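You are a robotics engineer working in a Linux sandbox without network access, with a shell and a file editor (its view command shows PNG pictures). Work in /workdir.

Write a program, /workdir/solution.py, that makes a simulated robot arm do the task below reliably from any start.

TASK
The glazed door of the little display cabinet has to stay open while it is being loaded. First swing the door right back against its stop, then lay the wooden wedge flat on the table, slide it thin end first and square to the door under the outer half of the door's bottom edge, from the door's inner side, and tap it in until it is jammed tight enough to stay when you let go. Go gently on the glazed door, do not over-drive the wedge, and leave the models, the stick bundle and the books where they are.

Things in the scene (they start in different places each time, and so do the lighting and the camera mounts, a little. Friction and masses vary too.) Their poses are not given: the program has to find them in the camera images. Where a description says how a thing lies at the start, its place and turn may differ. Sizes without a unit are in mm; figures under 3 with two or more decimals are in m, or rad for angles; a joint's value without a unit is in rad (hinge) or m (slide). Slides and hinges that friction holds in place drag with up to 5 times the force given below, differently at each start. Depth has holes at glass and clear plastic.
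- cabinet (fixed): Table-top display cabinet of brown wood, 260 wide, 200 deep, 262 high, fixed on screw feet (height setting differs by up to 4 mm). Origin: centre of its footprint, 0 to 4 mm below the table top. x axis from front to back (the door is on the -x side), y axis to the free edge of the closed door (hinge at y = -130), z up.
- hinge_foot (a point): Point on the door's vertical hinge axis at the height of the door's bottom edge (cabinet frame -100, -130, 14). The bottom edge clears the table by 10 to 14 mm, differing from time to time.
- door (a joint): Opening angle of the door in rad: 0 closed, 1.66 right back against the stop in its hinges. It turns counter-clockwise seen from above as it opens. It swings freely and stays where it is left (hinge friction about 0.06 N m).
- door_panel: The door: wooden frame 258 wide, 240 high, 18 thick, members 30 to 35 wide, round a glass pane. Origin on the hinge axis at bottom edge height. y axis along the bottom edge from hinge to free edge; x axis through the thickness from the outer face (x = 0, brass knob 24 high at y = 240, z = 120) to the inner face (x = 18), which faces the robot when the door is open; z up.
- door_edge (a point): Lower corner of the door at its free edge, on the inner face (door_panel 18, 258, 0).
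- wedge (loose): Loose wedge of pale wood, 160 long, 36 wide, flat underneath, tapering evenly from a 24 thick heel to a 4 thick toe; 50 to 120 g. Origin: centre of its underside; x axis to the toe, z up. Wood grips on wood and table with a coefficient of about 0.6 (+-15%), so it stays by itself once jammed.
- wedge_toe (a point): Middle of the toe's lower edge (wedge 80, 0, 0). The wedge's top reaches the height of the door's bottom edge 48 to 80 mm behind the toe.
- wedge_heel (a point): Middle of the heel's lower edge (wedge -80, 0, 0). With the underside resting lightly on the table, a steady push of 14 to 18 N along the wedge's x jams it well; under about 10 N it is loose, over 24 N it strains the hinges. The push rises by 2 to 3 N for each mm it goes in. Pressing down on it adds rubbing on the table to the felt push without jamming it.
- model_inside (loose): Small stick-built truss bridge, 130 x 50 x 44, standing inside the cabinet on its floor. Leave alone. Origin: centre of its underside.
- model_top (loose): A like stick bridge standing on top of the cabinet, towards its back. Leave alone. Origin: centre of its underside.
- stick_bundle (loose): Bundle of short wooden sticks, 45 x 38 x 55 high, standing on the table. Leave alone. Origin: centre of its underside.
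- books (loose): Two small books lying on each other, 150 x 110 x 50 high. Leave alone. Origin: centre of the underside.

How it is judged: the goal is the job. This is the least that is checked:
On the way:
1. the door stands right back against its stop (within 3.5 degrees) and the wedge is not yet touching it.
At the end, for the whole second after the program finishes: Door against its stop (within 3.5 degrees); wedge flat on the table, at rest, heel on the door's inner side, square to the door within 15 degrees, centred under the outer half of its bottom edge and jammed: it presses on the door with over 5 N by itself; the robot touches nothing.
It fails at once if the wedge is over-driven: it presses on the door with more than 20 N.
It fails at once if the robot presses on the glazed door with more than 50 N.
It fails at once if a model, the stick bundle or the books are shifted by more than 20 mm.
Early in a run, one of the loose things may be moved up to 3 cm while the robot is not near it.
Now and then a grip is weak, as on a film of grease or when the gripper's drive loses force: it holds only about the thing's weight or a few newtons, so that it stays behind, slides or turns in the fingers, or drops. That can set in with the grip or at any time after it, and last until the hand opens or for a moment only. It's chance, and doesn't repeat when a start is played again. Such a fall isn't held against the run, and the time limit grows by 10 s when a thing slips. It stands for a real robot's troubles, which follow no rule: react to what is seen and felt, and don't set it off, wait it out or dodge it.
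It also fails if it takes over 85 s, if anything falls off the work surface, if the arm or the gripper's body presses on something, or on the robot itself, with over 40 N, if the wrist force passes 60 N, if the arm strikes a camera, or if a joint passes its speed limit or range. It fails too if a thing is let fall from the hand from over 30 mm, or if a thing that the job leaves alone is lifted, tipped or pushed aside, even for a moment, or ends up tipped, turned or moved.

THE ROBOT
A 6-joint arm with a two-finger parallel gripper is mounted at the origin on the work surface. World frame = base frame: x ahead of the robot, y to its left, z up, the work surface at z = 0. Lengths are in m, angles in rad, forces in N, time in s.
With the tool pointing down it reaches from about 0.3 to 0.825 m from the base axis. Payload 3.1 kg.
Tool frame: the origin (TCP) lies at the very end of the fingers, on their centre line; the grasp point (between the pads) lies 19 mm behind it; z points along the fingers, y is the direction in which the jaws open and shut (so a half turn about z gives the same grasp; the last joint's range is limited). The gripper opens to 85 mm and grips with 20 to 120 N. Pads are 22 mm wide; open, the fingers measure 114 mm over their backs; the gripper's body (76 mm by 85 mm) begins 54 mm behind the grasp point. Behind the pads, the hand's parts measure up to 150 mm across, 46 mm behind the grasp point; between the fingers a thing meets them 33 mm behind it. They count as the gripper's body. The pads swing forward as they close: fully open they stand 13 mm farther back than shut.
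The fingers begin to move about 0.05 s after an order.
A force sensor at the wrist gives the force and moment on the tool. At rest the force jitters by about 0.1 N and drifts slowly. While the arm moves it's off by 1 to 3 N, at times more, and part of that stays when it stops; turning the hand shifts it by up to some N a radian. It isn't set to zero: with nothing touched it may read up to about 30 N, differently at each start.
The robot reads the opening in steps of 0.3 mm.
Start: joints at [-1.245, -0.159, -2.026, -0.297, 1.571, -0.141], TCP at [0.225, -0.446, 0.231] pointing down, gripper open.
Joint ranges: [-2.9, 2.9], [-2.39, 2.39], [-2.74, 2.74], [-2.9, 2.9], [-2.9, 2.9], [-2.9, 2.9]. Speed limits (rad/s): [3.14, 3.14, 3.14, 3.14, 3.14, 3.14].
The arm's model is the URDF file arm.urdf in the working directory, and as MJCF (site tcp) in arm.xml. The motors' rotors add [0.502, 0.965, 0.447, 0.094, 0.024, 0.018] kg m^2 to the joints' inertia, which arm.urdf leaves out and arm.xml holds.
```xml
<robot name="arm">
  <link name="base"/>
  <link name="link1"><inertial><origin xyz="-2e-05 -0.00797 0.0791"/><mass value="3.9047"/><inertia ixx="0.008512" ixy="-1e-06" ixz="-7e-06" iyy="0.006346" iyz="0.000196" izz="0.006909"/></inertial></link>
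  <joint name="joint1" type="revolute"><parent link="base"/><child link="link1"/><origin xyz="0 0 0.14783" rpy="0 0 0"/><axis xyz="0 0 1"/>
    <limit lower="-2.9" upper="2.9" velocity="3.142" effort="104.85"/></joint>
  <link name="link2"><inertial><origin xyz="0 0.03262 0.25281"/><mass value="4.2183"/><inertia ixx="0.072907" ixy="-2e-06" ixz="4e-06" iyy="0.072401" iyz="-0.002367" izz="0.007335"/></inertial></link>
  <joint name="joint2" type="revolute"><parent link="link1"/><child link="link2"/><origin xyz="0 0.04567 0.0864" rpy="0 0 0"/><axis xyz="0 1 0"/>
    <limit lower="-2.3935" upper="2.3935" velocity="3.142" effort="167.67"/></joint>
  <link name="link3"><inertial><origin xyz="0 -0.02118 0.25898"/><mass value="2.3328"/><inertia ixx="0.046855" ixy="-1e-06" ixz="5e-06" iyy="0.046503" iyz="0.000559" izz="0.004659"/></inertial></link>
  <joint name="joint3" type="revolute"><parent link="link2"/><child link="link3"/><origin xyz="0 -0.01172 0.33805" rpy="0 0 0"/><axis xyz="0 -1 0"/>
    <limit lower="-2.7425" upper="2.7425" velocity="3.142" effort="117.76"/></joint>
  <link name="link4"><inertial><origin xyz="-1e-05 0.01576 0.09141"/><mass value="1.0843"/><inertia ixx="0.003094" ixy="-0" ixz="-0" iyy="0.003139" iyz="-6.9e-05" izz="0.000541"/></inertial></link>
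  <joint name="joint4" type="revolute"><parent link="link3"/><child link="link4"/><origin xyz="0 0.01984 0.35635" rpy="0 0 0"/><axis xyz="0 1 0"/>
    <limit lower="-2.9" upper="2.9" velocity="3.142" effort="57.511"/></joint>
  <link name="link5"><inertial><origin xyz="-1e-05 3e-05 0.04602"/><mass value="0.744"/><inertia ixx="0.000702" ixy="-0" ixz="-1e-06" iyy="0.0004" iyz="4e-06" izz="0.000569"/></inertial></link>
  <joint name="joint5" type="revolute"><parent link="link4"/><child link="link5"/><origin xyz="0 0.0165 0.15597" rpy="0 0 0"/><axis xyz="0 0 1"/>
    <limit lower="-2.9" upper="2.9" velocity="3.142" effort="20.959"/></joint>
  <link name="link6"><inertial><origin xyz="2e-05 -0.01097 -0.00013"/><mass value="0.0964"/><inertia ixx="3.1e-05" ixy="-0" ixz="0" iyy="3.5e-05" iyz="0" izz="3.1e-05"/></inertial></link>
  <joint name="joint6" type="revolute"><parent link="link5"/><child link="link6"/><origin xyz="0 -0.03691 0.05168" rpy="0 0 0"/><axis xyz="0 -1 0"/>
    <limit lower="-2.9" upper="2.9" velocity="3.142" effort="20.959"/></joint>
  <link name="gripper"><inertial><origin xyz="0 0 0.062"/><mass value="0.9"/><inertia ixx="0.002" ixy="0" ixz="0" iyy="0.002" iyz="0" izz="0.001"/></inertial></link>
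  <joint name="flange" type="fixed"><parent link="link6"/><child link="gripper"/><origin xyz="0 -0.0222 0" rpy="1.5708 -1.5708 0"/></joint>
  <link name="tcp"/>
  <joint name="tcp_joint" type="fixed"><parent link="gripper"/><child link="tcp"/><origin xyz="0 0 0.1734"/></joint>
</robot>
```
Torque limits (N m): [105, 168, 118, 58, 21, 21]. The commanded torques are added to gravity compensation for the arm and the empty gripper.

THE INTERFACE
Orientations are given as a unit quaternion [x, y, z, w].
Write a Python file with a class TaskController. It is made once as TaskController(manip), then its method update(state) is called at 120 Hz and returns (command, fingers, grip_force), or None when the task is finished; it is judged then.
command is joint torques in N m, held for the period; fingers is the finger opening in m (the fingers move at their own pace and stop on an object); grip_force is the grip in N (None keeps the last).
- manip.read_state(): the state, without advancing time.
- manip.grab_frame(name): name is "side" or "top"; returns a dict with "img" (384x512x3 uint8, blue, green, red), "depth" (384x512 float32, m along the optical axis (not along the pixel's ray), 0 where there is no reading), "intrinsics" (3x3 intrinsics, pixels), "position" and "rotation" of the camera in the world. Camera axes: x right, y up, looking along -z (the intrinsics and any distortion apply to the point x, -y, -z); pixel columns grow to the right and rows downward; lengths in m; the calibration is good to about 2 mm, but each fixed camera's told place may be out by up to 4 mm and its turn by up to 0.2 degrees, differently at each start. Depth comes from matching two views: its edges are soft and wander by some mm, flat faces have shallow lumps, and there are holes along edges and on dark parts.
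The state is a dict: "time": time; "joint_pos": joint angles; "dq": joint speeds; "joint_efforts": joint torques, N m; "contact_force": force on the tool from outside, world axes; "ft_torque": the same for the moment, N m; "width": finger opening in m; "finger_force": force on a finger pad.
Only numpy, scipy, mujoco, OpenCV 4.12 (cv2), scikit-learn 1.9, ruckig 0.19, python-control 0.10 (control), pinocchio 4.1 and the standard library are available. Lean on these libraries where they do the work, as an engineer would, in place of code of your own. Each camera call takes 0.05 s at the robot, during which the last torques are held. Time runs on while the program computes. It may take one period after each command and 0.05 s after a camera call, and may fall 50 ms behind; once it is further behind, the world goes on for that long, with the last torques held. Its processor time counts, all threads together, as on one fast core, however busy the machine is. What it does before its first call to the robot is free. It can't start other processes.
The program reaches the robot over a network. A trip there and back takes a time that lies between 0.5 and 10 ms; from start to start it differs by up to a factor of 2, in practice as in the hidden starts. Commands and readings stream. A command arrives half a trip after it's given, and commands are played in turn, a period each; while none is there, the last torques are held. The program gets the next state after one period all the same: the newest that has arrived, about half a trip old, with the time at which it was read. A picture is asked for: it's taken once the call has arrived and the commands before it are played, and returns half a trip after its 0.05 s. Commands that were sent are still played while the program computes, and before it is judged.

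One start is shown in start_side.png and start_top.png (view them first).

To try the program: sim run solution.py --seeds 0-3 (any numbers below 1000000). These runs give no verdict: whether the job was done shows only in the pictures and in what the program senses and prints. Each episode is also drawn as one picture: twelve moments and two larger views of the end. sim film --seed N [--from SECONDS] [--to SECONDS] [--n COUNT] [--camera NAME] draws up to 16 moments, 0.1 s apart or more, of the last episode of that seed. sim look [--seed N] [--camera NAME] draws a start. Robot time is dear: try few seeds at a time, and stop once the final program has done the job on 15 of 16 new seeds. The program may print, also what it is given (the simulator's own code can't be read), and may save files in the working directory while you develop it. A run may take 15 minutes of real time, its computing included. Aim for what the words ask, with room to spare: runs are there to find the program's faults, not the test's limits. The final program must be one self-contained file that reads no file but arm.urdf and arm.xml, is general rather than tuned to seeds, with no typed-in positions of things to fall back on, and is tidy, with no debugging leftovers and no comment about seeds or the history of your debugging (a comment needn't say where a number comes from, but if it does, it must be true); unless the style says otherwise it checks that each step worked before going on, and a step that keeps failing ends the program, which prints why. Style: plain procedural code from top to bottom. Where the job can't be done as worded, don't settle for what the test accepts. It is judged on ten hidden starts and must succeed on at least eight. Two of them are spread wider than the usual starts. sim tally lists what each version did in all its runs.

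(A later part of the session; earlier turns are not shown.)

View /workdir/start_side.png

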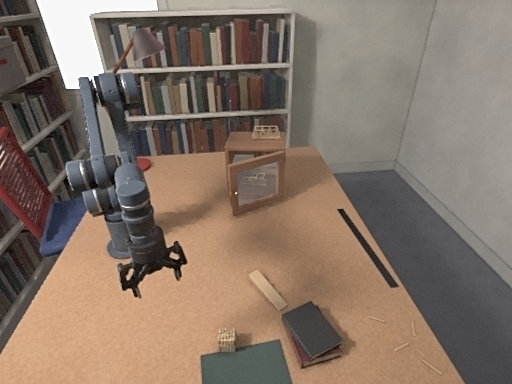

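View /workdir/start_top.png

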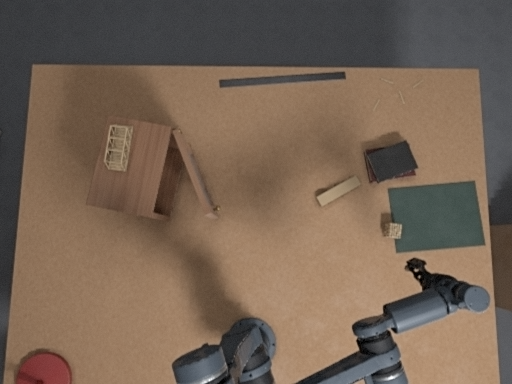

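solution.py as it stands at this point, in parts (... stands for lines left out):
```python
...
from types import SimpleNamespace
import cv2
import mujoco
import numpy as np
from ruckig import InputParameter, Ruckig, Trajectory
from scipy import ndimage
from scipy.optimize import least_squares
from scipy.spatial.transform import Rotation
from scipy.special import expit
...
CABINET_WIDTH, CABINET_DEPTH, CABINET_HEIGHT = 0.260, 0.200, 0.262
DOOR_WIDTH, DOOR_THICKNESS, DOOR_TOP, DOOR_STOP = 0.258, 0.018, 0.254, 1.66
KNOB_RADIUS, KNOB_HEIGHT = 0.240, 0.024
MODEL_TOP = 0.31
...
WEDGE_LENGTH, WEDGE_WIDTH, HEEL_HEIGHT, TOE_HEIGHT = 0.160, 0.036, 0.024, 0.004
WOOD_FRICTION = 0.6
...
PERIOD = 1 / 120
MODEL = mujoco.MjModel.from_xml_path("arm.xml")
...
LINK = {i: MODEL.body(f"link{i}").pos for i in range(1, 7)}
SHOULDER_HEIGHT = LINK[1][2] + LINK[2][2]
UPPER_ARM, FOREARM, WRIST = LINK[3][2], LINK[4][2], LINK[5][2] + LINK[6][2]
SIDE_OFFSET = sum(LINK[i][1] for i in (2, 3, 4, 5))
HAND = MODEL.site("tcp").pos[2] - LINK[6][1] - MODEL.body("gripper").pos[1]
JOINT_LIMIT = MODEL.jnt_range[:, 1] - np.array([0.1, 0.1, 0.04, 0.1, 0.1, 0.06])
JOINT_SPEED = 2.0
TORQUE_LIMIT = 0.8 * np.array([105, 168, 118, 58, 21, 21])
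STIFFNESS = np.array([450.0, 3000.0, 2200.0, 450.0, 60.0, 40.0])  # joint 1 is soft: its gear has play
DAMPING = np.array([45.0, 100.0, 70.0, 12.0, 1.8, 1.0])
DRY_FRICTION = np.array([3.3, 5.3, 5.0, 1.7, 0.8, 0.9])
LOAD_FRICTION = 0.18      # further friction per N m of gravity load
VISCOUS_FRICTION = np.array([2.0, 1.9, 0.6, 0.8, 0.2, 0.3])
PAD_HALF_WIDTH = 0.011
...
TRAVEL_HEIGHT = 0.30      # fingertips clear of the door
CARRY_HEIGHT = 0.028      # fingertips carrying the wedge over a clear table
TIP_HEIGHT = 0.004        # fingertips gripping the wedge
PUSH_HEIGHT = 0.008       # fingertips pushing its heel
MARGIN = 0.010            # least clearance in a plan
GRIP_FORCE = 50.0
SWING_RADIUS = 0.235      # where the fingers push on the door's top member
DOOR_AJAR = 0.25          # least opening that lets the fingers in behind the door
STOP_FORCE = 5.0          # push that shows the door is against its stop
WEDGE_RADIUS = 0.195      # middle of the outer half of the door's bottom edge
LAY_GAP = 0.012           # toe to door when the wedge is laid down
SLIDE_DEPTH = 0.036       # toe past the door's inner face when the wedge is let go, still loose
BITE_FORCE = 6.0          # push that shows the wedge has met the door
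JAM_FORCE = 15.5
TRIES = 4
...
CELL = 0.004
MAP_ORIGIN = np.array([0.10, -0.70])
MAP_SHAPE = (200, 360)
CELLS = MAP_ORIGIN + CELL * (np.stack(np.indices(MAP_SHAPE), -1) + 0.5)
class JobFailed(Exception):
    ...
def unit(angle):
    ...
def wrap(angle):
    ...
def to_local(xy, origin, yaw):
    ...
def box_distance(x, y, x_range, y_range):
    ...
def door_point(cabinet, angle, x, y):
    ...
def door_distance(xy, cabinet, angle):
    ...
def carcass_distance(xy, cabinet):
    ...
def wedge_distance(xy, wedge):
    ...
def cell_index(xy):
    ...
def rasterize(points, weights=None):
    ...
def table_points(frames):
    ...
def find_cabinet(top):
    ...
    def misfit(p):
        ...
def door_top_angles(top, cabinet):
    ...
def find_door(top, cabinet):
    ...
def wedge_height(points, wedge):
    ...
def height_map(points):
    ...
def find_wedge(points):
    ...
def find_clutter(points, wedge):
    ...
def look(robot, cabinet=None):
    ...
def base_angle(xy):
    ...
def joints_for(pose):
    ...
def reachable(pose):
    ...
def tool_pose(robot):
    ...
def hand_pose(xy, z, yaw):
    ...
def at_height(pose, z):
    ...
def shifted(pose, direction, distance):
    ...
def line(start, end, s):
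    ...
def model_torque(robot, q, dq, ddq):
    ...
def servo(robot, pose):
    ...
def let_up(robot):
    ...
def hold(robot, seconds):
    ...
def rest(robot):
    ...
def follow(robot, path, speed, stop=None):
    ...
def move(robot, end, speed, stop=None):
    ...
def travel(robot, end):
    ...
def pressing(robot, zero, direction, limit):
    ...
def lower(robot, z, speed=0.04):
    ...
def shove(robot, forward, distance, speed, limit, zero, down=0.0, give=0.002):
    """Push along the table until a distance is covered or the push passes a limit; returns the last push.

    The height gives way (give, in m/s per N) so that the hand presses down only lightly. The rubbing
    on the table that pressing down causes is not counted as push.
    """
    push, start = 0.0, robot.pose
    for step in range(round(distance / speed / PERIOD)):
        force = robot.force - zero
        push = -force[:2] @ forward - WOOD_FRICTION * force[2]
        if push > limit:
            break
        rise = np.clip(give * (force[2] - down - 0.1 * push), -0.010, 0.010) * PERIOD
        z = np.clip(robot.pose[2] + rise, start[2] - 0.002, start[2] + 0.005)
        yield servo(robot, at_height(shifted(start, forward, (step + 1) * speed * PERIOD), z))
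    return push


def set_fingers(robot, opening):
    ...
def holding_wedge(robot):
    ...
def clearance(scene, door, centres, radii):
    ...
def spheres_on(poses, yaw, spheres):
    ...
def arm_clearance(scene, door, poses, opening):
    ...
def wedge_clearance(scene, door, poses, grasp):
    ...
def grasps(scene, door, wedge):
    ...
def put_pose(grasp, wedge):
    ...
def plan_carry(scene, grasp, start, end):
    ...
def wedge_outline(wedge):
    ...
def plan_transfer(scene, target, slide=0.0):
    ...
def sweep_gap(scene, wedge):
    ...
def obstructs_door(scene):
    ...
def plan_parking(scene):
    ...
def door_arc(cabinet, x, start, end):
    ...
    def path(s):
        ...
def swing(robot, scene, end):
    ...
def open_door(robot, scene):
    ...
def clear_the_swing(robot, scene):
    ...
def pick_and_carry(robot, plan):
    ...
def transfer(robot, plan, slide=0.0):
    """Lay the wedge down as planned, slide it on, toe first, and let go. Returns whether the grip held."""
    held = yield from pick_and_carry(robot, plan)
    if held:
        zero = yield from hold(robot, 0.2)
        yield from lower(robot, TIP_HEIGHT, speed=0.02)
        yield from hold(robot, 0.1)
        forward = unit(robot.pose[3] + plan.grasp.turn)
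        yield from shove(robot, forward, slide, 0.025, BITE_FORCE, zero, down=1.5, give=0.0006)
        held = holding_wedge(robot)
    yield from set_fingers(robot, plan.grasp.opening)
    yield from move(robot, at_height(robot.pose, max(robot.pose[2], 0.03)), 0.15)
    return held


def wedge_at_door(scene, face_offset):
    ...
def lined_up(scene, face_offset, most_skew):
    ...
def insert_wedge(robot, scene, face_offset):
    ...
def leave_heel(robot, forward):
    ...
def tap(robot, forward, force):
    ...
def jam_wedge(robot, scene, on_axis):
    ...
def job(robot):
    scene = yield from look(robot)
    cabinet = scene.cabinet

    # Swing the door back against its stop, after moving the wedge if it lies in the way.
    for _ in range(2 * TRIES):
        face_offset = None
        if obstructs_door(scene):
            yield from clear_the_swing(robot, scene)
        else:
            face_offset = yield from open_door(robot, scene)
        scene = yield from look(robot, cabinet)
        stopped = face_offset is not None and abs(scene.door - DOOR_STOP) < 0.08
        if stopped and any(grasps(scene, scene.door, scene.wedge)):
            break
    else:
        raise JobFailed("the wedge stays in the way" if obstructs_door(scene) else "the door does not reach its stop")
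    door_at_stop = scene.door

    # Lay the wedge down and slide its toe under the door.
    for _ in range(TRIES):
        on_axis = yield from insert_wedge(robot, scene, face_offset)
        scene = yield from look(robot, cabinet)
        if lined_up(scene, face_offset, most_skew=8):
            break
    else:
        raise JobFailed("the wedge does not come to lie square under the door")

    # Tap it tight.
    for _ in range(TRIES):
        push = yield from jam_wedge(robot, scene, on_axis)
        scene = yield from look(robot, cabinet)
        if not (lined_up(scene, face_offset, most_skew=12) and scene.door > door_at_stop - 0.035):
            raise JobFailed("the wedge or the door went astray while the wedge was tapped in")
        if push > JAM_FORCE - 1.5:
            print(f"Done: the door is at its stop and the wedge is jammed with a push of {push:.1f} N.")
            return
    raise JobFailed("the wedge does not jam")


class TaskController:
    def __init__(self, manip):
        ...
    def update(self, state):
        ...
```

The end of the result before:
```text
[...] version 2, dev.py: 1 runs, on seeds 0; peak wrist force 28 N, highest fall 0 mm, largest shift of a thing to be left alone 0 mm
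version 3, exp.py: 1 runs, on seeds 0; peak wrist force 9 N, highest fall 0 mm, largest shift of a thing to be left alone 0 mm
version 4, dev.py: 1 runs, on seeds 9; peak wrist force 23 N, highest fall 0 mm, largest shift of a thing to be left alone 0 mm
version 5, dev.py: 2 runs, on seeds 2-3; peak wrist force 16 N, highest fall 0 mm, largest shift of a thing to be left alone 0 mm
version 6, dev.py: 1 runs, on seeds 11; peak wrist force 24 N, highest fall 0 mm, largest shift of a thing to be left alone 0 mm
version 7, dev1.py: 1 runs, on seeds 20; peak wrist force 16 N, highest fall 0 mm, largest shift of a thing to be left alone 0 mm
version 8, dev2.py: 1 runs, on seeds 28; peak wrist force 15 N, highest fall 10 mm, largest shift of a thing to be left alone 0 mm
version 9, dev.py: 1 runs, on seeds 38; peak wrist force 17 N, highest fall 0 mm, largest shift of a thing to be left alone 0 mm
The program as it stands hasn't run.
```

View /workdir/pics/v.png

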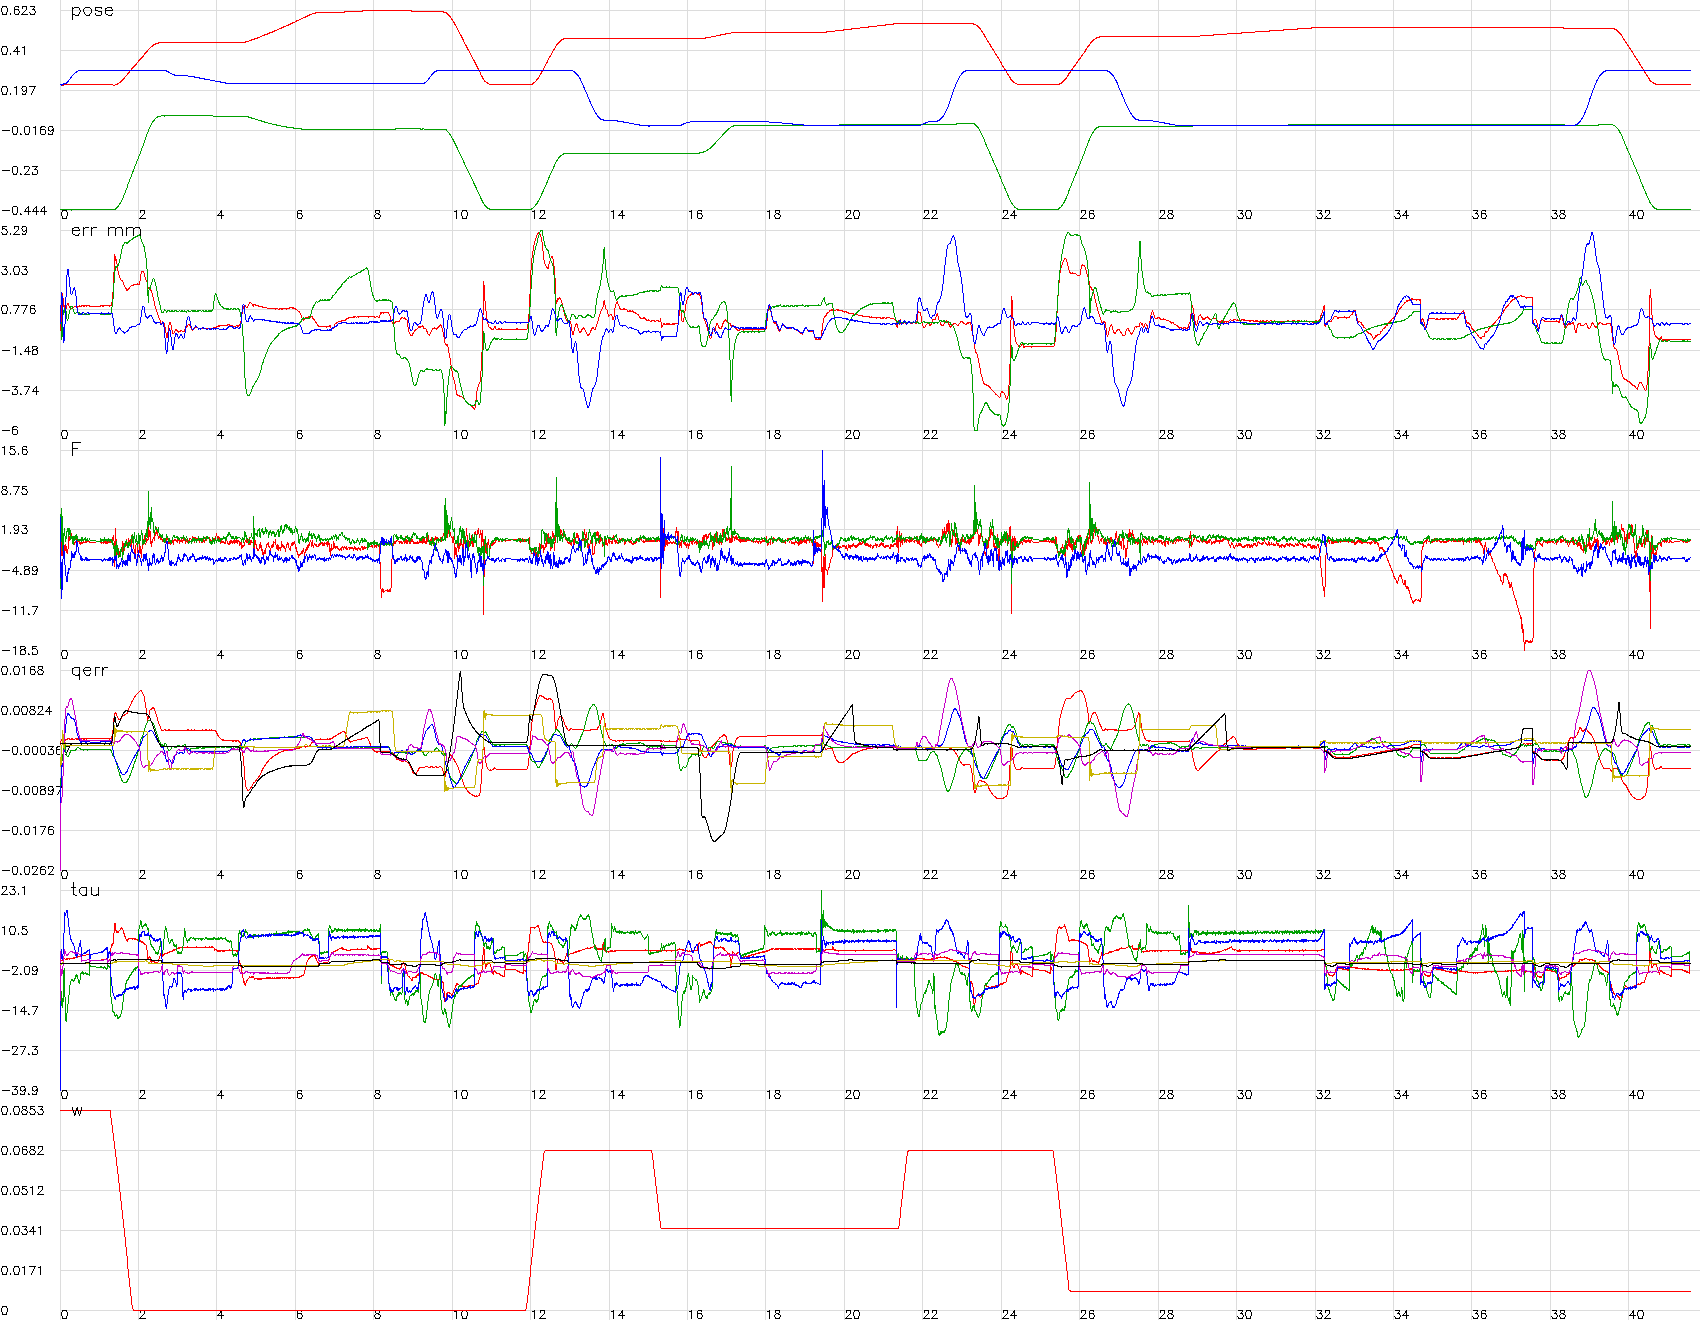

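```bash
cd /workdir; python3 - <<'E'
s=open('solution.py').read()
def rep(a,b,n=1):
    global s
    assert s.count(a)==n,a
    s=s.replace(a,b)
rep('''    push, start = 0.0, robot.pose
    for step in range(round(distance / speed / PERIOD)):
''','''    start, push, covered, pace = robot.pose, 0.0, 0.0, 0.0
    while covered < distance:
''')
rep('''        yield servo(robot, at_height(shifted(start, forward, (step + 1) * speed * PERIOD), z))
''','''        pace = min(pace + 0.06 * PERIOD, speed)
        covered += pace * PERIOD
        yield servo(robot, at_height(shifted(start, forward, covered), z))
''')
rep('''        held = holding_wedge(robot)
    yield from set_fingers''','''        held = holding_wedge(robot)
    if not held:
        print("The grip on the wedge failed; looking again.")
    yield from set_fingers''')
rep('''            print(f"Done: the door is at its stop and the wedge is jammed with a push of {push:.1f} N.")
''','''            _, radius, skew = wedge_at_door(scene, face_offset)
            print(f"Done: door at its stop (seen at {scene.door:.2f} rad); wedge {1000 * radius:.0f} mm from the hinge, "
                  f"{np.degrees(abs(skew)):.1f} degrees off square, jammed with a push of {push:.1f} N.")
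''')
open('solution.py','w').write(s)
E
cat solution.py devtail.py > dev.py; for s in 27 35 45; do sim run dev.py --seeds $s-$s; done; cat solution.py
```

```text
seed 27: ran (52.83 s, 0.23 s of it while the program computed)
  peaks (forces smoothed over 0.04 s; joint_speed as a share of its limit): {'wrist_N': 16.46, 'joint_speed': 0.6}
  printed:
      0.0-  1.2 look hinge [0.6111 0.2243] yaw 1.499 door 0.911 wedge [ 0.4632 -0.3411 -0.0747] rel [-0.0603  0.5756 -0.0925] 
      1.2-  6.7 swing True 
      1.2-  9.1 open_door 0.002189053694738853 
      9.1- 11.8 look hinge [0.6111 0.2243] yaw 1.499 door 1.639 wedge [ 0.4765 -0.3652 -0.0699] rel [-0.0474  0.5982 -0.0876] 
     11.8- 19.5 transfer True off -0.008 open 0.068 n 2 z 0.028 
     19.5- 22.0 look hinge [0.6111 0.2243] yaw 1.499 door 1.640 wedge [ 0.4547 -0.3439  0.0165] rel [-0.0685  0.5655 -0.0012] 
     22.0- 33.1 transfer True off -0.048 open 0.068 n 2 z 0.028 
     33.1- 36.2 look hinge [0.6111 0.2243] yaw 1.499 door 1.638 wedge [0.5519 0.0309 0.0242] rel [0.0353 0.1921 0.0064] 
     42.4- 45.2 tap 10.58497867371096 [0.4741 0.027  0.0067 0.0192]
     45.2- 48.1 tap 15.790137342446162 [0.4746 0.0273 0.0068 0.0199]
     36.2- 48.4 jam_wedge 15.790137342446162 
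     48.4- 51.5 look hinge [0.6111 0.2243] yaw 1.499 door 1.637 wedge [0.5697 0.0317 0.0433] rel [0.0532 0.1911 0.0255] 
    Done: door at its stop (seen at 1.64 rad); wedge 191 mm from the hinge, 1.5 degrees off square, jammed with a push of 15.8 N.
    log 611_224
seed 27 drawn, picture: /workdir/pics/film_22_27.png
1 run
seed 35: ran (62.84 s)
  peaks (forces smoothed over 0.04 s; joint_speed as a share of its limit): {'wrist_N': 18.17, 'joint_speed': 0.64}
  printed:
      0.0-  1.2 look hinge [0.6483 0.2002] yaw 1.744 door 0.588 wedge [ 0.5126 -0.3631  0.8539] rel [-0.1928  0.3567  0.5913] 
      1.2-  7.4 swing True 
      1.2- 10.2 open_door -0.0020469091876795208 
     10.2- 12.9 look hinge [0.6483 0.2002] yaw 1.744 door 1.643 wedge [ 0.5323 -0.3678  0.855 ] rel [-0.1751  0.376   0.5924] 
    The grip on the wedge failed; looking again.
     12.9- 18.4 transfer False off -0.048 open 0.068 n 2 z 0.028 
     18.4- 21.3 look hinge [0.6483 0.2002] yaw 1.744 door 1.647 wedge [ 0.5317 -0.3676  0.8456] rel [-0.1752  0.3776  0.583 ] 
    The grip on the wedge failed; looking again.
     21.3- 26.7 transfer False off -0.048 open 0.068 n 2 z 0.028 
     26.7- 29.6 look hinge [0.6483 0.2002] yaw 1.744 door 1.641 wedge [ 0.5313 -0.3672  0.8406] rel [-0.1753  0.3781  0.578 ] 
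     29.6- 41.2 transfer True off -0.048 open 0.068 n 2 z 0.028 
     41.2- 44.7 look hinge [0.6483 0.2002] yaw 1.744 door 1.646 wedge [ 0.6409 -0.0031  0.3065] rel [0.038  0.1926 0.0439] 
     52.6- 55.4 tap 10.575414483758491 [ 0.5927 -0.0158  0.0068  0.2626]
     55.4- 58.2 tap 15.547546694791 [ 0.5931 -0.016   0.0068  0.2625]
     44.7- 58.5 jam_wedge 15.547546694791 
     58.5- 61.5 look hinge [0.6483 0.2002] yaw 1.744 door 1.644 wedge [0.6824 0.009  0.3219] rel [0.0812 0.1936 0.0592] 
    Done: door at its stop (seen at 1.64 rad); wedge 193 mm from the hinge, 3.4 degrees off square, jammed with a push of 15.5 N.
    log 648_200
seed 35 drawn, picture: /workdir/pics/film_23_35.png
1 run
seed 45: ran (62.53 s)
  peaks (forces smoothed over 0.04 s; joint_speed as a share of its limit): {'wrist_N': 17.37, 'joint_speed': 0.61}
  printed:
      0.0-  1.2 look hinge [0.666  0.1769] yaw 1.693 door 0.732 wedge [ 0.5328 -0.1142  0.6915] rel [-0.1024  0.1725  0.4796] 
    The grip on the wedge failed; looking again.
      1.2-  6.5 transfer False off -0.035 open 0.068 n 2 z 0.028 
      6.5-  9.3 look hinge [0.666  0.1769] yaw 1.693 door 0.734 wedge [ 0.5127 -0.1319  0.677 ] rel [-0.1253  0.1776  0.4651] 
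      9.3- 17.4 transfer True off -0.035 open 0.068 n 2 z 0.028 
     17.4- 20.1 look hinge [0.666  0.1769] yaw 1.693 door 0.735 wedge [ 0.4865 -0.1509  0.2211] rel [-0.1464  0.2806  0.0092] 
     20.1- 25.9 swing True 
     20.1- 28.7 open_door -0.0006470180359933533 
     28.7- 31.3 look hinge [0.666  0.1769] yaw 1.693 door 1.633 wedge [ 0.4867 -0.1507  0.2301] rel [-0.1462  0.2785  0.0182] 
     31.3- 41.8 transfer True off -0.035 open 0.068 n 2 z 0.028 
     41.8- 44.8 look hinge [0.666  0.1769] yaw 1.693 door 1.633 wedge [ 0.648  -0.0256  0.2081] rel [ 0.0379  0.1944 -0.0037] 
     52.3- 55.0 tap 10.854014148676345 [ 0.5929 -0.0375  0.0068  0.2146]
     55.0- 57.9 tap 15.993987653037404 [ 0.5934 -0.0377  0.0067  0.2144]
     44.8- 58.3 jam_wedge 15.993987653037404 
     58.3- 61.2 look hinge [0.666  0.1769] yaw 1.693 door 1.633 wedge [ 0.6825 -0.0151  0.3073] rel [0.0734 0.1906 0.0954] 
    Done: door at its stop (seen at 1.63 rad); wedge 190 mm from the hinge, 5.5 degrees off square, jammed with a push of 16.0 N.
    log 666_177
seed 45 drawn, picture: /workdir/pics/film_24_45.png
1 run
"""Swing the display cabinet's door against its stop and jam the wedge under it.

The tool points straight down throughout, so a tool pose is (x, y, z, yaw), with yaw the heading of
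the tool's x axis. The job is written as generators that yield one command per control period.
"""
from types import SimpleNamespace

import cv2
import mujoco
import numpy as np
from ruckig import InputParameter, Ruckig, Trajectory
from scipy import ndimage
from scipy.optimize import least_squares
from scipy.spatial.transform import Rotation
from scipy.special import expit

cv2.setNumThreads(1)

# Cabinet and door, measured from the hinge axis
CABINET_WIDTH, CABINET_DEPTH, CABINET_HEIGHT = 0.260, 0.200, 0.262
DOOR_WIDTH, DOOR_THICKNESS, DOOR_TOP, DOOR_STOP = 0.258, 0.018, 0.254, 1.66
KNOB_RADIUS, KNOB_HEIGHT = 0.240, 0.024
MODEL_TOP = 0.31

# Wedge
WEDGE_LENGTH, WEDGE_WIDTH, HEEL_HEIGHT, TOE_HEIGHT = 0.160, 0.036, 0.024, 0.004
WOOD_FRICTION = 0.6

# Arm
PERIOD = 1 / 120
MODEL = mujoco.MjModel.from_xml_path("arm.xml")
MODEL.opt.disableflags |= mujoco.mjtDisableBit.mjDSBL_CONSTRAINT
LINK = {i: MODEL.body(f"link{i}").pos for i in range(1, 7)}
SHOULDER_HEIGHT = LINK[1][2] + LINK[2][2]
UPPER_ARM, FOREARM, WRIST = LINK[3][2], LINK[4][2], LINK[5][2] + LINK[6][2]
SIDE_OFFSET = sum(LINK[i][1] for i in (2, 3, 4, 5))
HAND = MODEL.site("tcp").pos[2] - LINK[6][1] - MODEL.body("gripper").pos[1]
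JOINT_LIMIT = MODEL.jnt_range[:, 1] - np.array([0.1, 0.1, 0.04, 0.1, 0.1, 0.06])
JOINT_SPEED = 2.0
TORQUE_LIMIT = 0.8 * np.array([105, 168, 118, 58, 21, 21])
STIFFNESS = np.array([450.0, 3000.0, 2200.0, 450.0, 60.0, 40.0])  # joint 1 is soft: its gear has play
DAMPING = np.array([45.0, 100.0, 70.0, 12.0, 1.8, 1.0])
DRY_FRICTION = np.array([3.3, 5.3, 5.0, 1.7, 0.8, 0.9])
LOAD_FRICTION = 0.18      # further friction per N m of gravity load
VISCOUS_FRICTION = np.array([2.0, 1.9, 0.6, 0.8, 0.2, 0.3])
PAD_HALF_WIDTH = 0.011

# How the job is done
TRAVEL_HEIGHT = 0.30      # fingertips clear of the door
CARRY_HEIGHT = 0.028      # fingertips carrying the wedge over a clear table
TIP_HEIGHT = 0.004        # fingertips gripping the wedge
PUSH_HEIGHT = 0.008       # fingertips pushing its heel
MARGIN = 0.010            # least clearance in a plan
GRIP_FORCE = 50.0
SWING_RADIUS = 0.235      # where the fingers push on the door's top member
DOOR_AJAR = 0.25          # least opening that lets the fingers in behind the door
STOP_FORCE = 5.0          # push that shows the door is against its stop
WEDGE_RADIUS = 0.195      # middle of the outer half of the door's bottom edge
LAY_GAP = 0.012           # toe to door when the wedge is laid down
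SLIDE_DEPTH = 0.036       # toe past the door's inner face when the wedge is let go, still loose
BITE_FORCE = 6.0          # push that shows the wedge has met the door
JAM_FORCE = 15.5
TRIES = 4

# Map of the table within the arm's reach
CELL = 0.004
MAP_ORIGIN = np.array([0.10, -0.70])
MAP_SHAPE = (200, 360)
CELLS = MAP_ORIGIN + CELL * (np.stack(np.indices(MAP_SHAPE), -1) + 0.5)


class JobFailed(Exception):
    """A step cannot be done; the message says why."""


# ---------------------------------------------------------------- plane geometry

def unit(angle):
    return np.stack([np.cos(angle), np.sin(angle)], -1)


def wrap(angle):
    return (angle + np.pi) % (2 * np.pi) - np.pi


def to_local(xy, origin, yaw):
    """Coordinates (along yaw, to the left of it) of points, seen from an origin."""
    offset = xy[..., :2] - origin[:2]
    return offset @ unit(yaw), offset @ unit(yaw + np.pi / 2)


def box_distance(x, y, x_range, y_range):
    """Signed distance to an axis-aligned rectangle."""
    dx = np.maximum(x_range[0] - x, x - x_range[1])
    dy = np.maximum(y_range[0] - y, y - y_range[1])
    return np.hypot(np.maximum(dx, 0), np.maximum(dy, 0)) + np.minimum(np.maximum(dx, dy), 0)


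def door_point(cabinet, angle, x, y):
    """World place of a point of the door panel's frame."""
    yaw = cabinet.yaw + angle
    return cabinet.hinge + x * unit(yaw) + y * unit(yaw + np.pi / 2)


def door_distance(xy, cabinet, angle):
    x, y = to_local(xy, cabinet.hinge, cabinet.yaw + angle)
    return box_distance(x, y, (0, DOOR_THICKNESS), (0, DOOR_WIDTH))


def carcass_distance(xy, cabinet):
    x, y = to_local(xy, cabinet.hinge, cabinet.yaw)
    return box_distance(x, y, (DOOR_THICKNESS, CABINET_DEPTH), (0, CABINET_WIDTH))


def wedge_distance(xy, wedge):
    x, y = to_local(xy, wedge, wedge[2])
    return box_distance(x, y, (-WEDGE_LENGTH / 2, WEDGE_LENGTH / 2), (-WEDGE_WIDTH / 2, WEDGE_WIDTH / 2))


def cell_index(xy):
    index = np.floor((xy[..., :2] - MAP_ORIGIN) / CELL).astype(int)
    return np.clip(index[..., 0], 0, MAP_SHAPE[0] - 1), np.clip(index[..., 1], 0, MAP_SHAPE[1] - 1)


def rasterize(points, weights=None):
    """Number of points, or sum of their weights, in each cell of the map."""
    flat = np.ravel_multi_index(cell_index(points), MAP_SHAPE)
    return np.bincount(flat, weights, np.prod(MAP_SHAPE)).reshape(MAP_SHAPE).astype(float)


# ---------------------------------------------------------------- vision

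def table_points(frames):
    """Points over the mapped table from one camera's frames, levelled so that the table is z = 0."""
    depths = np.array([frame["depth"] for frame in frames])
    count = (depths > 0).sum(0)
    depth = (depths.sum(0) / np.maximum(count, 1)).astype(np.float32)
    nearest = cv2.erode(np.where(count > 0, depth, np.float32(np.inf)), np.ones((7, 7), np.uint8))
    smeared = depth - nearest > 0.09  # just behind the edge of something much nearer
    row, col = np.nonzero((count > 0) & ~smeared & (depth < 2.0))
    k, eye = frames[0]["intrinsics"], frames[0]["position"]
    rays = np.column_stack([(col - k[0, 2]) / k[0, 0], (k[1, 2] - row) / k[1, 1], -np.ones(len(row))])
    points = eye + depth[row, col, None] * rays @ Rotation.from_quat(frames[0]["rotation"]).as_matrix().T
    inside = np.abs(points[:, :2] - CELLS.mean((0, 1))) < CELL * np.array(MAP_SHAPE) / 2
    points = points[inside.all(1) & (points[:, 2] > -0.03) & (points[:, 2] < 0.35)]

    sample = points[::7]
    design = np.column_stack([sample[:, :2], np.ones(len(sample))])
    plane = np.array([0.0, 0.0, np.median(sample[:, 2])])
    for band in (0.012, 0.006, 0.004):
        flat = np.abs(sample[:, 2] - design @ plane) < band
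        plane = np.linalg.lstsq(design[flat], sample[flat, 2], rcond=None)[0]
    level = Rotation.from_rotvec([-plane[1], plane[0], 0.0]).as_matrix()
    points = eye + (points - eye) @ level.T
    points[:, 2] -= plane @ [eye[0], eye[1], 1.0]
    return points


def find_cabinet(top):
    """Hinge place and heading of the cabinet, from the outline of its top and the side its door is on."""
    high = top[(top[:, 2] > DOOR_TOP - 0.015) & (top[:, 2] < MODEL_TOP + 0.01)]
    mask = cv2.morphologyEx(np.uint8(rasterize(high) > 0), cv2.MORPH_CLOSE, np.ones((3, 3), np.uint8))
    mask = np.uint8(ndimage.binary_fill_holes(mask))
    body = cv2.morphologyEx(mask, cv2.MORPH_OPEN, cv2.getStructuringElement(cv2.MORPH_ELLIPSE, (15, 15)))
    contours = cv2.findContours(body, cv2.RETR_EXTERNAL, cv2.CHAIN_APPROX_NONE)[0]
    if not contours:
        return None
    contour = max(contours, key=cv2.contourArea)[:, 0]
    outline = CELLS[contour[:, 1], contour[:, 0]]
    centre, size, turn = cv2.minAreaRect(outline.astype(np.float32))
    yaw = np.radians(turn) + (np.pi / 2 if size[0] > size[1] else 0.0)

    def misfit(p):
        return box_distance(*to_local(outline, p, p[2]), (-p[3], p[3]), (-p[4], p[4]))

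    fit = least_squares(misfit, [*centre, yaw, min(size) / 2, max(size) / 2], loss="cauchy", f_scale=0.002).x
    if abs(2 * fit[4] - CABINET_WIDTH) > 0.03 or abs(2 * fit[3] - CABINET_DEPTH) > 0.04:
        return None
    options = []
    for yaw in (fit[2], fit[2] + np.pi):
        front = fit[:2] - (CABINET_DEPTH + DOOR_THICKNESS) / 2 * unit(yaw)
        cabinet = SimpleNamespace(hinge=front - CABINET_WIDTH / 2 * unit(yaw + np.pi / 2), yaw=wrap(yaw))
        options.append((len(door_top_angles(top, cabinet)), cabinet))
    return max(options, key=lambda option: option[0])[1]


def door_top_angles(top, cabinet):
    """The opening angle implied by each point that may lie on the door's top edge."""
    edge = top[np.abs(top[:, 2] - DOOR_TOP) < 0.015]
    x, y = to_local(edge, cabinet.hinge, cabinet.yaw)
    radius = np.hypot(x, y)
    angle = np.arctan2(-x, y) + np.arctan2(DOOR_THICKNESS / 2, radius)
    return angle[(radius > 0.12) & (radius < DOOR_WIDTH) & (angle > 0.08) & (angle < DOOR_STOP + 0.3)]


def find_door(top, cabinet):
    angles = door_top_angles(top, cabinet)
    return float(np.median(angles)) if len(angles) > 30 else None


def wedge_height(points, wedge):
    """Height of the wedge over each point, with edges as soft as the cameras see them."""
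    x, _ = to_local(points, wedge, wedge[2])
    height = (HEEL_HEIGHT + TOE_HEIGHT) / 2 - (HEEL_HEIGHT - TOE_HEIGHT) * x / WEDGE_LENGTH
    return height * expit(-wedge_distance(points, wedge) / 0.002)


def height_map(points):
    weight = cv2.GaussianBlur(rasterize(points), (0, 0), 0.8)
    return cv2.GaussianBlur(rasterize(points, points[:, 2]), (0, 0), 0.8) / np.maximum(weight, 0.05)


def find_wedge(points):
    """Pose (x, y, yaw) of the low blob that best fits a wedge lying flat, or None."""
    heights = height_map(points)
    tall = ndimage.binary_dilation(heights > HEEL_HEIGHT + 0.010, iterations=4)
    labels, _ = ndimage.label((heights > 0.008) & ~tall)
    points = points[~tall[cell_index(points)]]
    best, best_score = None, 0.72
    for label in np.flatnonzero(np.bincount(labels.ravel()) * CELL ** 2 > 0.0012)[1:]:
        blob = labels == label
        xy, height = CELLS[blob], heights[blob]
        if np.percentile(height, 90) < 0.014:
            continue
        centre = xy.mean(0)
        axis = np.linalg.eigh(np.cov(xy.T))[1][:, 1]
        near = points[np.linalg.norm(points[:, :2] - centre, axis=1) < 0.13]
        for direction in (axis, -axis):
            heel = ((xy - centre) @ direction).min()
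            guess = np.array([*(centre + (heel + WEDGE_LENGTH / 2) * direction), np.arctan2(*direction[::-1])])
            patch = near[wedge_distance(near, guess) < 0.02]
            fit = least_squares(lambda p: wedge_height(patch, p) - patch[:, 2], guess, loss="soft_l1",
< truncated lines 297-562 >
... pose on the table."""
    xy = wedge[:2] + grasp.offset * unit(wedge[2])
    return np.array([*xy, TIP_HEIGHT, base_angle(xy) + wrap(wedge[2] - grasp.turn - base_angle(xy))])


def plan_carry(scene, grasp, start, end):
    """Waypoints from above start to above end, as low over the table as the clutter allows, or None."""
    s = np.linspace(0, 1, 25)
    for lift in (CARRY_HEIGHT, 0.08, TRAVEL_HEIGHT):
        a, b = at_height(start, lift), at_height(end, lift)
        routes = [[a, b]]
        for reach in (0.05, 0.10):
            for heading in np.arange(8) * np.pi / 4:
                routes += [[a, shifted(via, unit(heading), reach), b] for via in (a, b, line(a, b, 0.5))]
        for route in routes:
            poses = np.vstack([line(p, q, s) for p, q in zip(route, route[1:])])
            gap = wedge_clearance(scene, scene.door, poses, grasp)
            # The wedge may start or end close to something; away from there it needs more room.
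            progress = np.linspace(0, 1, len(poses))
            needed = np.minimum(2 * MARGIN, np.minimum(gap[0] + 0.05 * progress, gap[-1] + 0.05 * progress[::-1]))
            if (gap >= needed - 0.002).all() and arm_clearance(scene, scene.door, poses, WEDGE_WIDTH).min() > MARGIN:
                return route
    return None


def wedge_outline(wedge):
    along = np.linspace(-WEDGE_LENGTH / 2, WEDGE_LENGTH / 2, 17)[:, None] * unit(wedge[2])
    return np.vstack([wedge[:2] + along + side * WEDGE_WIDTH / 2 * unit(wedge[2] + np.pi / 2) for side in (-1, 1)])


def plan_transfer(scene, target, slide=0.0):
    """Grasp and route that bring the wedge to a target pose and leave room to slide it on, or None."""
    pull = np.zeros(2)
    if door_distance(wedge_outline(scene.wedge), scene.cabinet, scene.door).min() < 0.008:
        yaw = scene.cabinet.yaw + scene.door
        x, _ = to_local(wedge_outline(scene.wedge), scene.cabinet.hinge, yaw)
        pull = unit(yaw) * (DOOR_THICKNESS + LAY_GAP - x.min() if x.mean() > 0 else -LAY_GAP - x.max())
    short_turns_first = sorted(grasps(scene, scene.door, scene.wedge),
                               key=lambda grasp: abs(put_pose(grasp, target)[3] - grasp.pose[3]) > 3.5)
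    for grasp in short_turns_first:
        start, end = shifted(grasp.pose, pull, 1.0), put_pose(grasp, target)
        stations = np.array([start, end, shifted(end, unit(target[2]), slide)])
        if arm_clearance(scene, scene.door, stations, grasp.opening).min() > MARGIN:
            route = plan_carry(scene, grasp, start, end)
            if route:
                return SimpleNamespace(grasp=grasp, start=start, route=route)
    return None


def sweep_gap(scene, wedge):
    """How close the door comes to a wedge on its way to the stop."""
    outline = wedge_outline(wedge)
    return min(door_distance(outline, scene.cabinet, angle).min() for angle in np.linspace(scene.door, DOOR_STOP, 20))


def obstructs_door(scene):
    """Whether the wedge lies in or near the door's swing, or could not be picked up behind the open door."""
    return sweep_gap(scene, scene.wedge) < 0.035 or not any(grasps(scene, DOOR_STOP, scene.wedge))


def plan_parking(scene):
    """A transfer to the nearest free spot from which the wedge can be taken to the open door, or None."""
    spots = CELLS[::8, ::8].reshape(-1, 2)
    spots = spots[np.abs(np.linalg.norm(spots, axis=1) - 0.53) < 0.11]
    spots = spots[np.argsort(np.linalg.norm(spots - scene.wedge[:2], axis=1))][:80]
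    square = scene.cabinet.yaw + DOOR_STOP - np.pi
    for spot in spots:
        for yaw in (square, square + np.pi / 2, square - np.pi / 2):
            target = np.array([*spot, yaw])
            if (scene.clutter[cell_index(wedge_outline(target))].min() > 0.05 and sweep_gap(scene, target) > 0.05
                    and carcass_distance(wedge_outline(target), scene.cabinet).min() > 0.05
                    and any(grasps(scene, DOOR_STOP, target))):
                plan = plan_transfer(scene, target)
                if plan:
                    return plan
    return None


# ---------------------------------------------------------------- the door

def door_arc(cabinet, x, start, end):
    """Path of the shut fingers, just below the door's top, at x in the frame of a door that turns."""
    half = (start + end) / 2
    middle = hand_pose(door_point(cabinet, half, x, SWING_RADIUS), DOOR_TOP - 0.024, cabinet.yaw + half)

    def path(s):
        turn = (np.asarray(s) - 0.5) * (end - start)
        xy = door_point(cabinet, half + turn, x, SWING_RADIUS)
        return np.stack([xy[..., 0], xy[..., 1], np.full_like(turn, middle[2]), middle[3] + turn], -1)

    return path


def swing(robot, scene, end):
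    """Push the door by its top member from where it stands to an angle. Returns False if the hand was blocked."""
    sense = np.sign(end - scene.door)
    x = DOOR_THICKNESS + PAD_HALF_WIDTH if sense > 0 else -PAD_HALF_WIDTH
    gap = min(0.08, scene.door / 2 - 0.05) if sense > 0 else 0.08
    path = door_arc(scene.cabinet, x, scene.door - sense * gap, end)
    robot.opening = 0.0
    yield from travel(robot, at_height(path(0.0), DOOR_TOP + 0.02))
    if (yield from lower(robot, path(0.0)[2])):
        zero = yield from hold(robot, 0.1)
        if not (yield from follow(robot, path, 0.10, lambda: np.linalg.norm(robot.force - zero) > 12.0)):
            return True
    let_up(robot)
    yield from move(robot, at_height(robot.pose, TRAVEL_HEIGHT), 0.1)
    return False


def open_door(robot, scene):
    """Swing the door until its stop is felt. Returns the inner face's offset from where it was seen, or None."""
    cabinet, inward = scene.cabinet, unit(scene.cabinet.yaw + DOOR_STOP)
    offset = None
    if (yield from swing(robot, scene, max(DOOR_STOP - 0.07, scene.door + 0.001))):
        zero = yield from hold(robot, 0.2)
        beyond = shifted(robot.pose, inward, -0.035)
        if (yield from move(robot, beyond, 0.012, pressing(robot, zero, -inward, STOP_FORCE))):
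            yield from hold(robot, 0.15)
            offset = (tool_pose(robot)[:2] - cabinet.hinge) @ inward - PAD_HALF_WIDTH - DOOR_THICKNESS
            yield from move(robot, shifted(robot.pose, inward, 0.003), 0.01)
    yield from move(robot, shifted(robot.pose, inward, 0.008), 0.05)
    return offset


def clear_the_swing(robot, scene):
    """Move the wedge out of the door's way, first easing the door to if it hides the wedge from the hand."""
    plan = plan_parking(scene) if any(grasps(scene, scene.door, scene.wedge)) else None
    if plan:
        yield from transfer(robot, plan)
        return
    angles = np.arange(scene.door - 0.05, DOOR_AJAR, -0.02)
    angle = next((angle for angle in angles if any(grasps(scene, angle, scene.wedge))), None)
    if angle is None:
        raise JobFailed("the wedge lies in the door's way and cannot be picked up there")
    angle = max(angle - 0.25, DOOR_AJAR)
    yield from swing(robot, scene, angle)
    yield from move(robot, shifted(robot.pose, unit(scene.cabinet.yaw + angle), -0.008), 0.05)


# ---------------------------------------------------------------- the wedge

def pick_and_carry(robot, plan):
    """Grip the wedge and carry it to just above its new place. Returns False if the grip fails."""
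    robot.opening = plan.grasp.opening
    yield from travel(robot, at_height(plan.grasp.pose, 0.035))
    if not (yield from lower(robot, TIP_HEIGHT)):
        return False
    yield from set_fingers(robot, 0.0)
    for pose in (plan.start, *plan.route, at_height(plan.route[-1], CARRY_HEIGHT)):
        if not holding_wedge(robot):
            return False
        yield from move(robot, pose, 0.25 if pose[2] > TIP_HEIGHT else 0.06)
        yield from hold(robot, 0.1)
    return holding_wedge(robot)


def transfer(robot, plan, slide=0.0):
    """Lay the wedge down as planned, slide it on, toe first, and let go. Returns whether the grip held."""
    held = yield from pick_and_carry(robot, plan)
    if held:
        zero = yield from hold(robot, 0.2)
        yield from lower(robot, TIP_HEIGHT, speed=0.02)
        yield from hold(robot, 0.1)
        forward = unit(robot.pose[3] + plan.grasp.turn)
        yield from shove(robot, forward, slide, 0.025, BITE_FORCE, zero, down=1.5, give=0.0006)
        held = holding_wedge(robot)
    if not held:
        print("The grip on the wedge failed; looking again.")
    yield from set_fingers(robot, plan.grasp.opening)
    yield from move(robot, at_height(robot.pose, max(robot.pose[2], 0.03)), 0.15)
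    return held


def wedge_at_door(scene, face_offset):
    """How far the toe is past the inner face, where the wedge's axis crosses the door, and its skew."""
    yaw = scene.cabinet.yaw + DOOR_STOP
    toe = scene.wedge[:2] + WEDGE_LENGTH / 2 * unit(scene.wedge[2])
    x, y = to_local(toe, scene.cabinet.hinge, yaw)
    depth, skew = DOOR_THICKNESS + face_offset - x, wrap(scene.wedge[2] - yaw - np.pi)
    return depth, y + depth * np.sin(skew), skew


def lined_up(scene, face_offset, most_skew):
    depth, radius, skew = wedge_at_door(scene, face_offset)
    return 0.005 < depth < 0.11 and abs(radius - WEDGE_RADIUS) < 0.035 and abs(skew) < np.radians(most_skew)


def insert_wedge(robot, scene, face_offset):
    """Lay the wedge square before the door and slide its toe under. Returns a point on its axis, if felt."""
    x = DOOR_THICKNESS + face_offset + LAY_GAP + WEDGE_LENGTH / 2
    for radius in (WEDGE_RADIUS, WEDGE_RADIUS + 0.02, WEDGE_RADIUS - 0.02):
        target = np.array([*door_point(scene.cabinet, DOOR_STOP, x, radius), scene.cabinet.yaw + DOOR_STOP - np.pi])
        plan = plan_transfer(scene, target, LAY_GAP + SLIDE_DEPTH)
        if plan:
            return target[:2] if (yield from transfer(robot, plan, LAY_GAP + SLIDE_DEPTH)) else None
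    # The last joint cannot make the whole turn in one grasp: put the wedge down part of the way round.
    plan = plan_parking(scene)
    if not plan:
        raise JobFailed("there is no clear way to bring the wedge to the door")
    yield from transfer(robot, plan)
    return None


def leave_heel(robot, forward):
    """Back off the heel without dragging it upwards, which would lever the door."""
    let_up(robot)
    yield from move(robot, at_height(shifted(robot.pose, forward, -0.003), PUSH_HEIGHT - 0.001), 0.02)


def tap(robot, forward, force):
    """One short push on the heel up to a force, and off again. Returns the push, checked for sensor drift."""
    zero = yield from hold(robot, 0.3)
    push = yield from shove(robot, forward, 0.02, 0.003, force, zero)
    yield from hold(robot, 0.2)
    yield from leave_heel(robot, forward)
    drift = (yield from hold(robot, 0.3)) - zero
    return push + drift[:2] @ forward + WOOD_FRICTION * drift[2]


def jam_wedge(robot, scene, on_axis):
    """Push the heel with the fingertips until the wedge bites, then tap it tight. Returns the last push."""
    yaw = scene.cabinet.yaw + DOOR_STOP - np.pi
    forward, left = unit(yaw), unit(yaw + np.pi / 2)
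    heel = scene.wedge[:2] - WEDGE_LENGTH / 2 * unit(scene.wedge[2])
    if on_axis is not None and abs((on_axis - heel) @ left) < 0.010:
        heel = heel + left * ((on_axis - heel) @ left)
    starts = [hand_pose(heel - (PAD_HALF_WIDTH + gap) * forward, PUSH_HEIGHT, yaw) for gap in (0.016, 0.011, 0.006)]
    start = next((pose for pose in starts if arm_clearance(scene, scene.door, pose, 0.008) > MARGIN), None)
    if start is None:
        raise JobFailed("the fingers cannot get behind the wedge's heel")
    robot.opening = 0.008
    yield from travel(robot, at_height(start, 0.035))
    if not (yield from lower(robot, PUSH_HEIGHT)):
        return 0.0

    # The stroke ends before the hand could meet the door.
    room = (door_point(scene.cabinet, DOOR_STOP, DOOR_THICKNESS, 0.0) - start[:2]) @ forward - 0.07
    zero = yield from hold(robot, 0.2)
    push = yield from shove(robot, forward, room, 0.015, BITE_FORCE, zero)
    yield from leave_heel(robot, forward)
    if push < BITE_FORCE:
        return push
    yield from tap(robot, forward, (BITE_FORCE + JAM_FORCE) / 2)
    for _ in range(TRIES):
        push = yield from tap(robot, forward, JAM_FORCE)
        if push > JAM_FORCE - 1.0:
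            break
    yield from move(robot, shifted(robot.pose, forward, -0.005), 0.05)
    return push


# ---------------------------------------------------------------- the job

def job(robot):
    scene = yield from look(robot)
    cabinet = scene.cabinet

    # Swing the door back against its stop, after moving the wedge if it lies in the way.
    for _ in range(2 * TRIES):
        face_offset = None
        if obstructs_door(scene):
            yield from clear_the_swing(robot, scene)
        else:
            face_offset = yield from open_door(robot, scene)
        scene = yield from look(robot, cabinet)
        stopped = face_offset is not None and abs(scene.door - DOOR_STOP) < 0.08
        if stopped and any(grasps(scene, scene.door, scene.wedge)):
            break
    else:
        raise JobFailed("the wedge stays in the way" if obstructs_door(scene) else "the door does not reach its stop")
    door_at_stop = scene.door

    # Lay the wedge down and slide its toe under the door.
    for _ in range(TRIES):
        on_axis = yield from insert_wedge(robot, scene, face_offset)
        scene = yield from look(robot, cabinet)
        if lined_up(scene, face_offset, most_skew=8):
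            break
    else:
        raise JobFailed("the wedge does not come to lie square under the door")

    # Tap it tight.
    for _ in range(TRIES):
        push = yield from jam_wedge(robot, scene, on_axis)
        scene = yield from look(robot, cabinet)
        if not (lined_up(scene, face_offset, most_skew=12) and scene.door > door_at_stop - 0.035):
            raise JobFailed("the wedge or the door went astray while the wedge was tapped in")
        if push > JAM_FORCE - 1.5:
            _, radius, skew = wedge_at_door(scene, face_offset)
            print(f"Done: door at its stop (seen at {scene.door:.2f} rad); wedge {1000 * radius:.0f} mm from the hinge, "
                  f"{np.degrees(abs(skew)):.1f} degrees off square, jammed with a push of {push:.1f} N.")
            return
    raise JobFailed("the wedge does not jam")


class TaskController:
    def __init__(self, manip):
        state = manip.read_state()
        robot = SimpleNamespace(manip=manip, data=mujoco.MjData(MODEL), state=state, force=state["contact_force"],
                                opening=0.085)
        let_up(robot)
        robot.lookout = at_height(robot.pose, TRAVEL_HEIGHT)
        self.robot, self.steps = robot, job(robot)

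    def update(self, state):
        self.robot.state = state
        self.robot.force = 0.6 * self.robot.force + 0.4 * state["contact_force"]
        try:
            return next(self.steps, None)
        except JobFailed as failure:
            print(f"Giving up: {failure}.")
            return None
```

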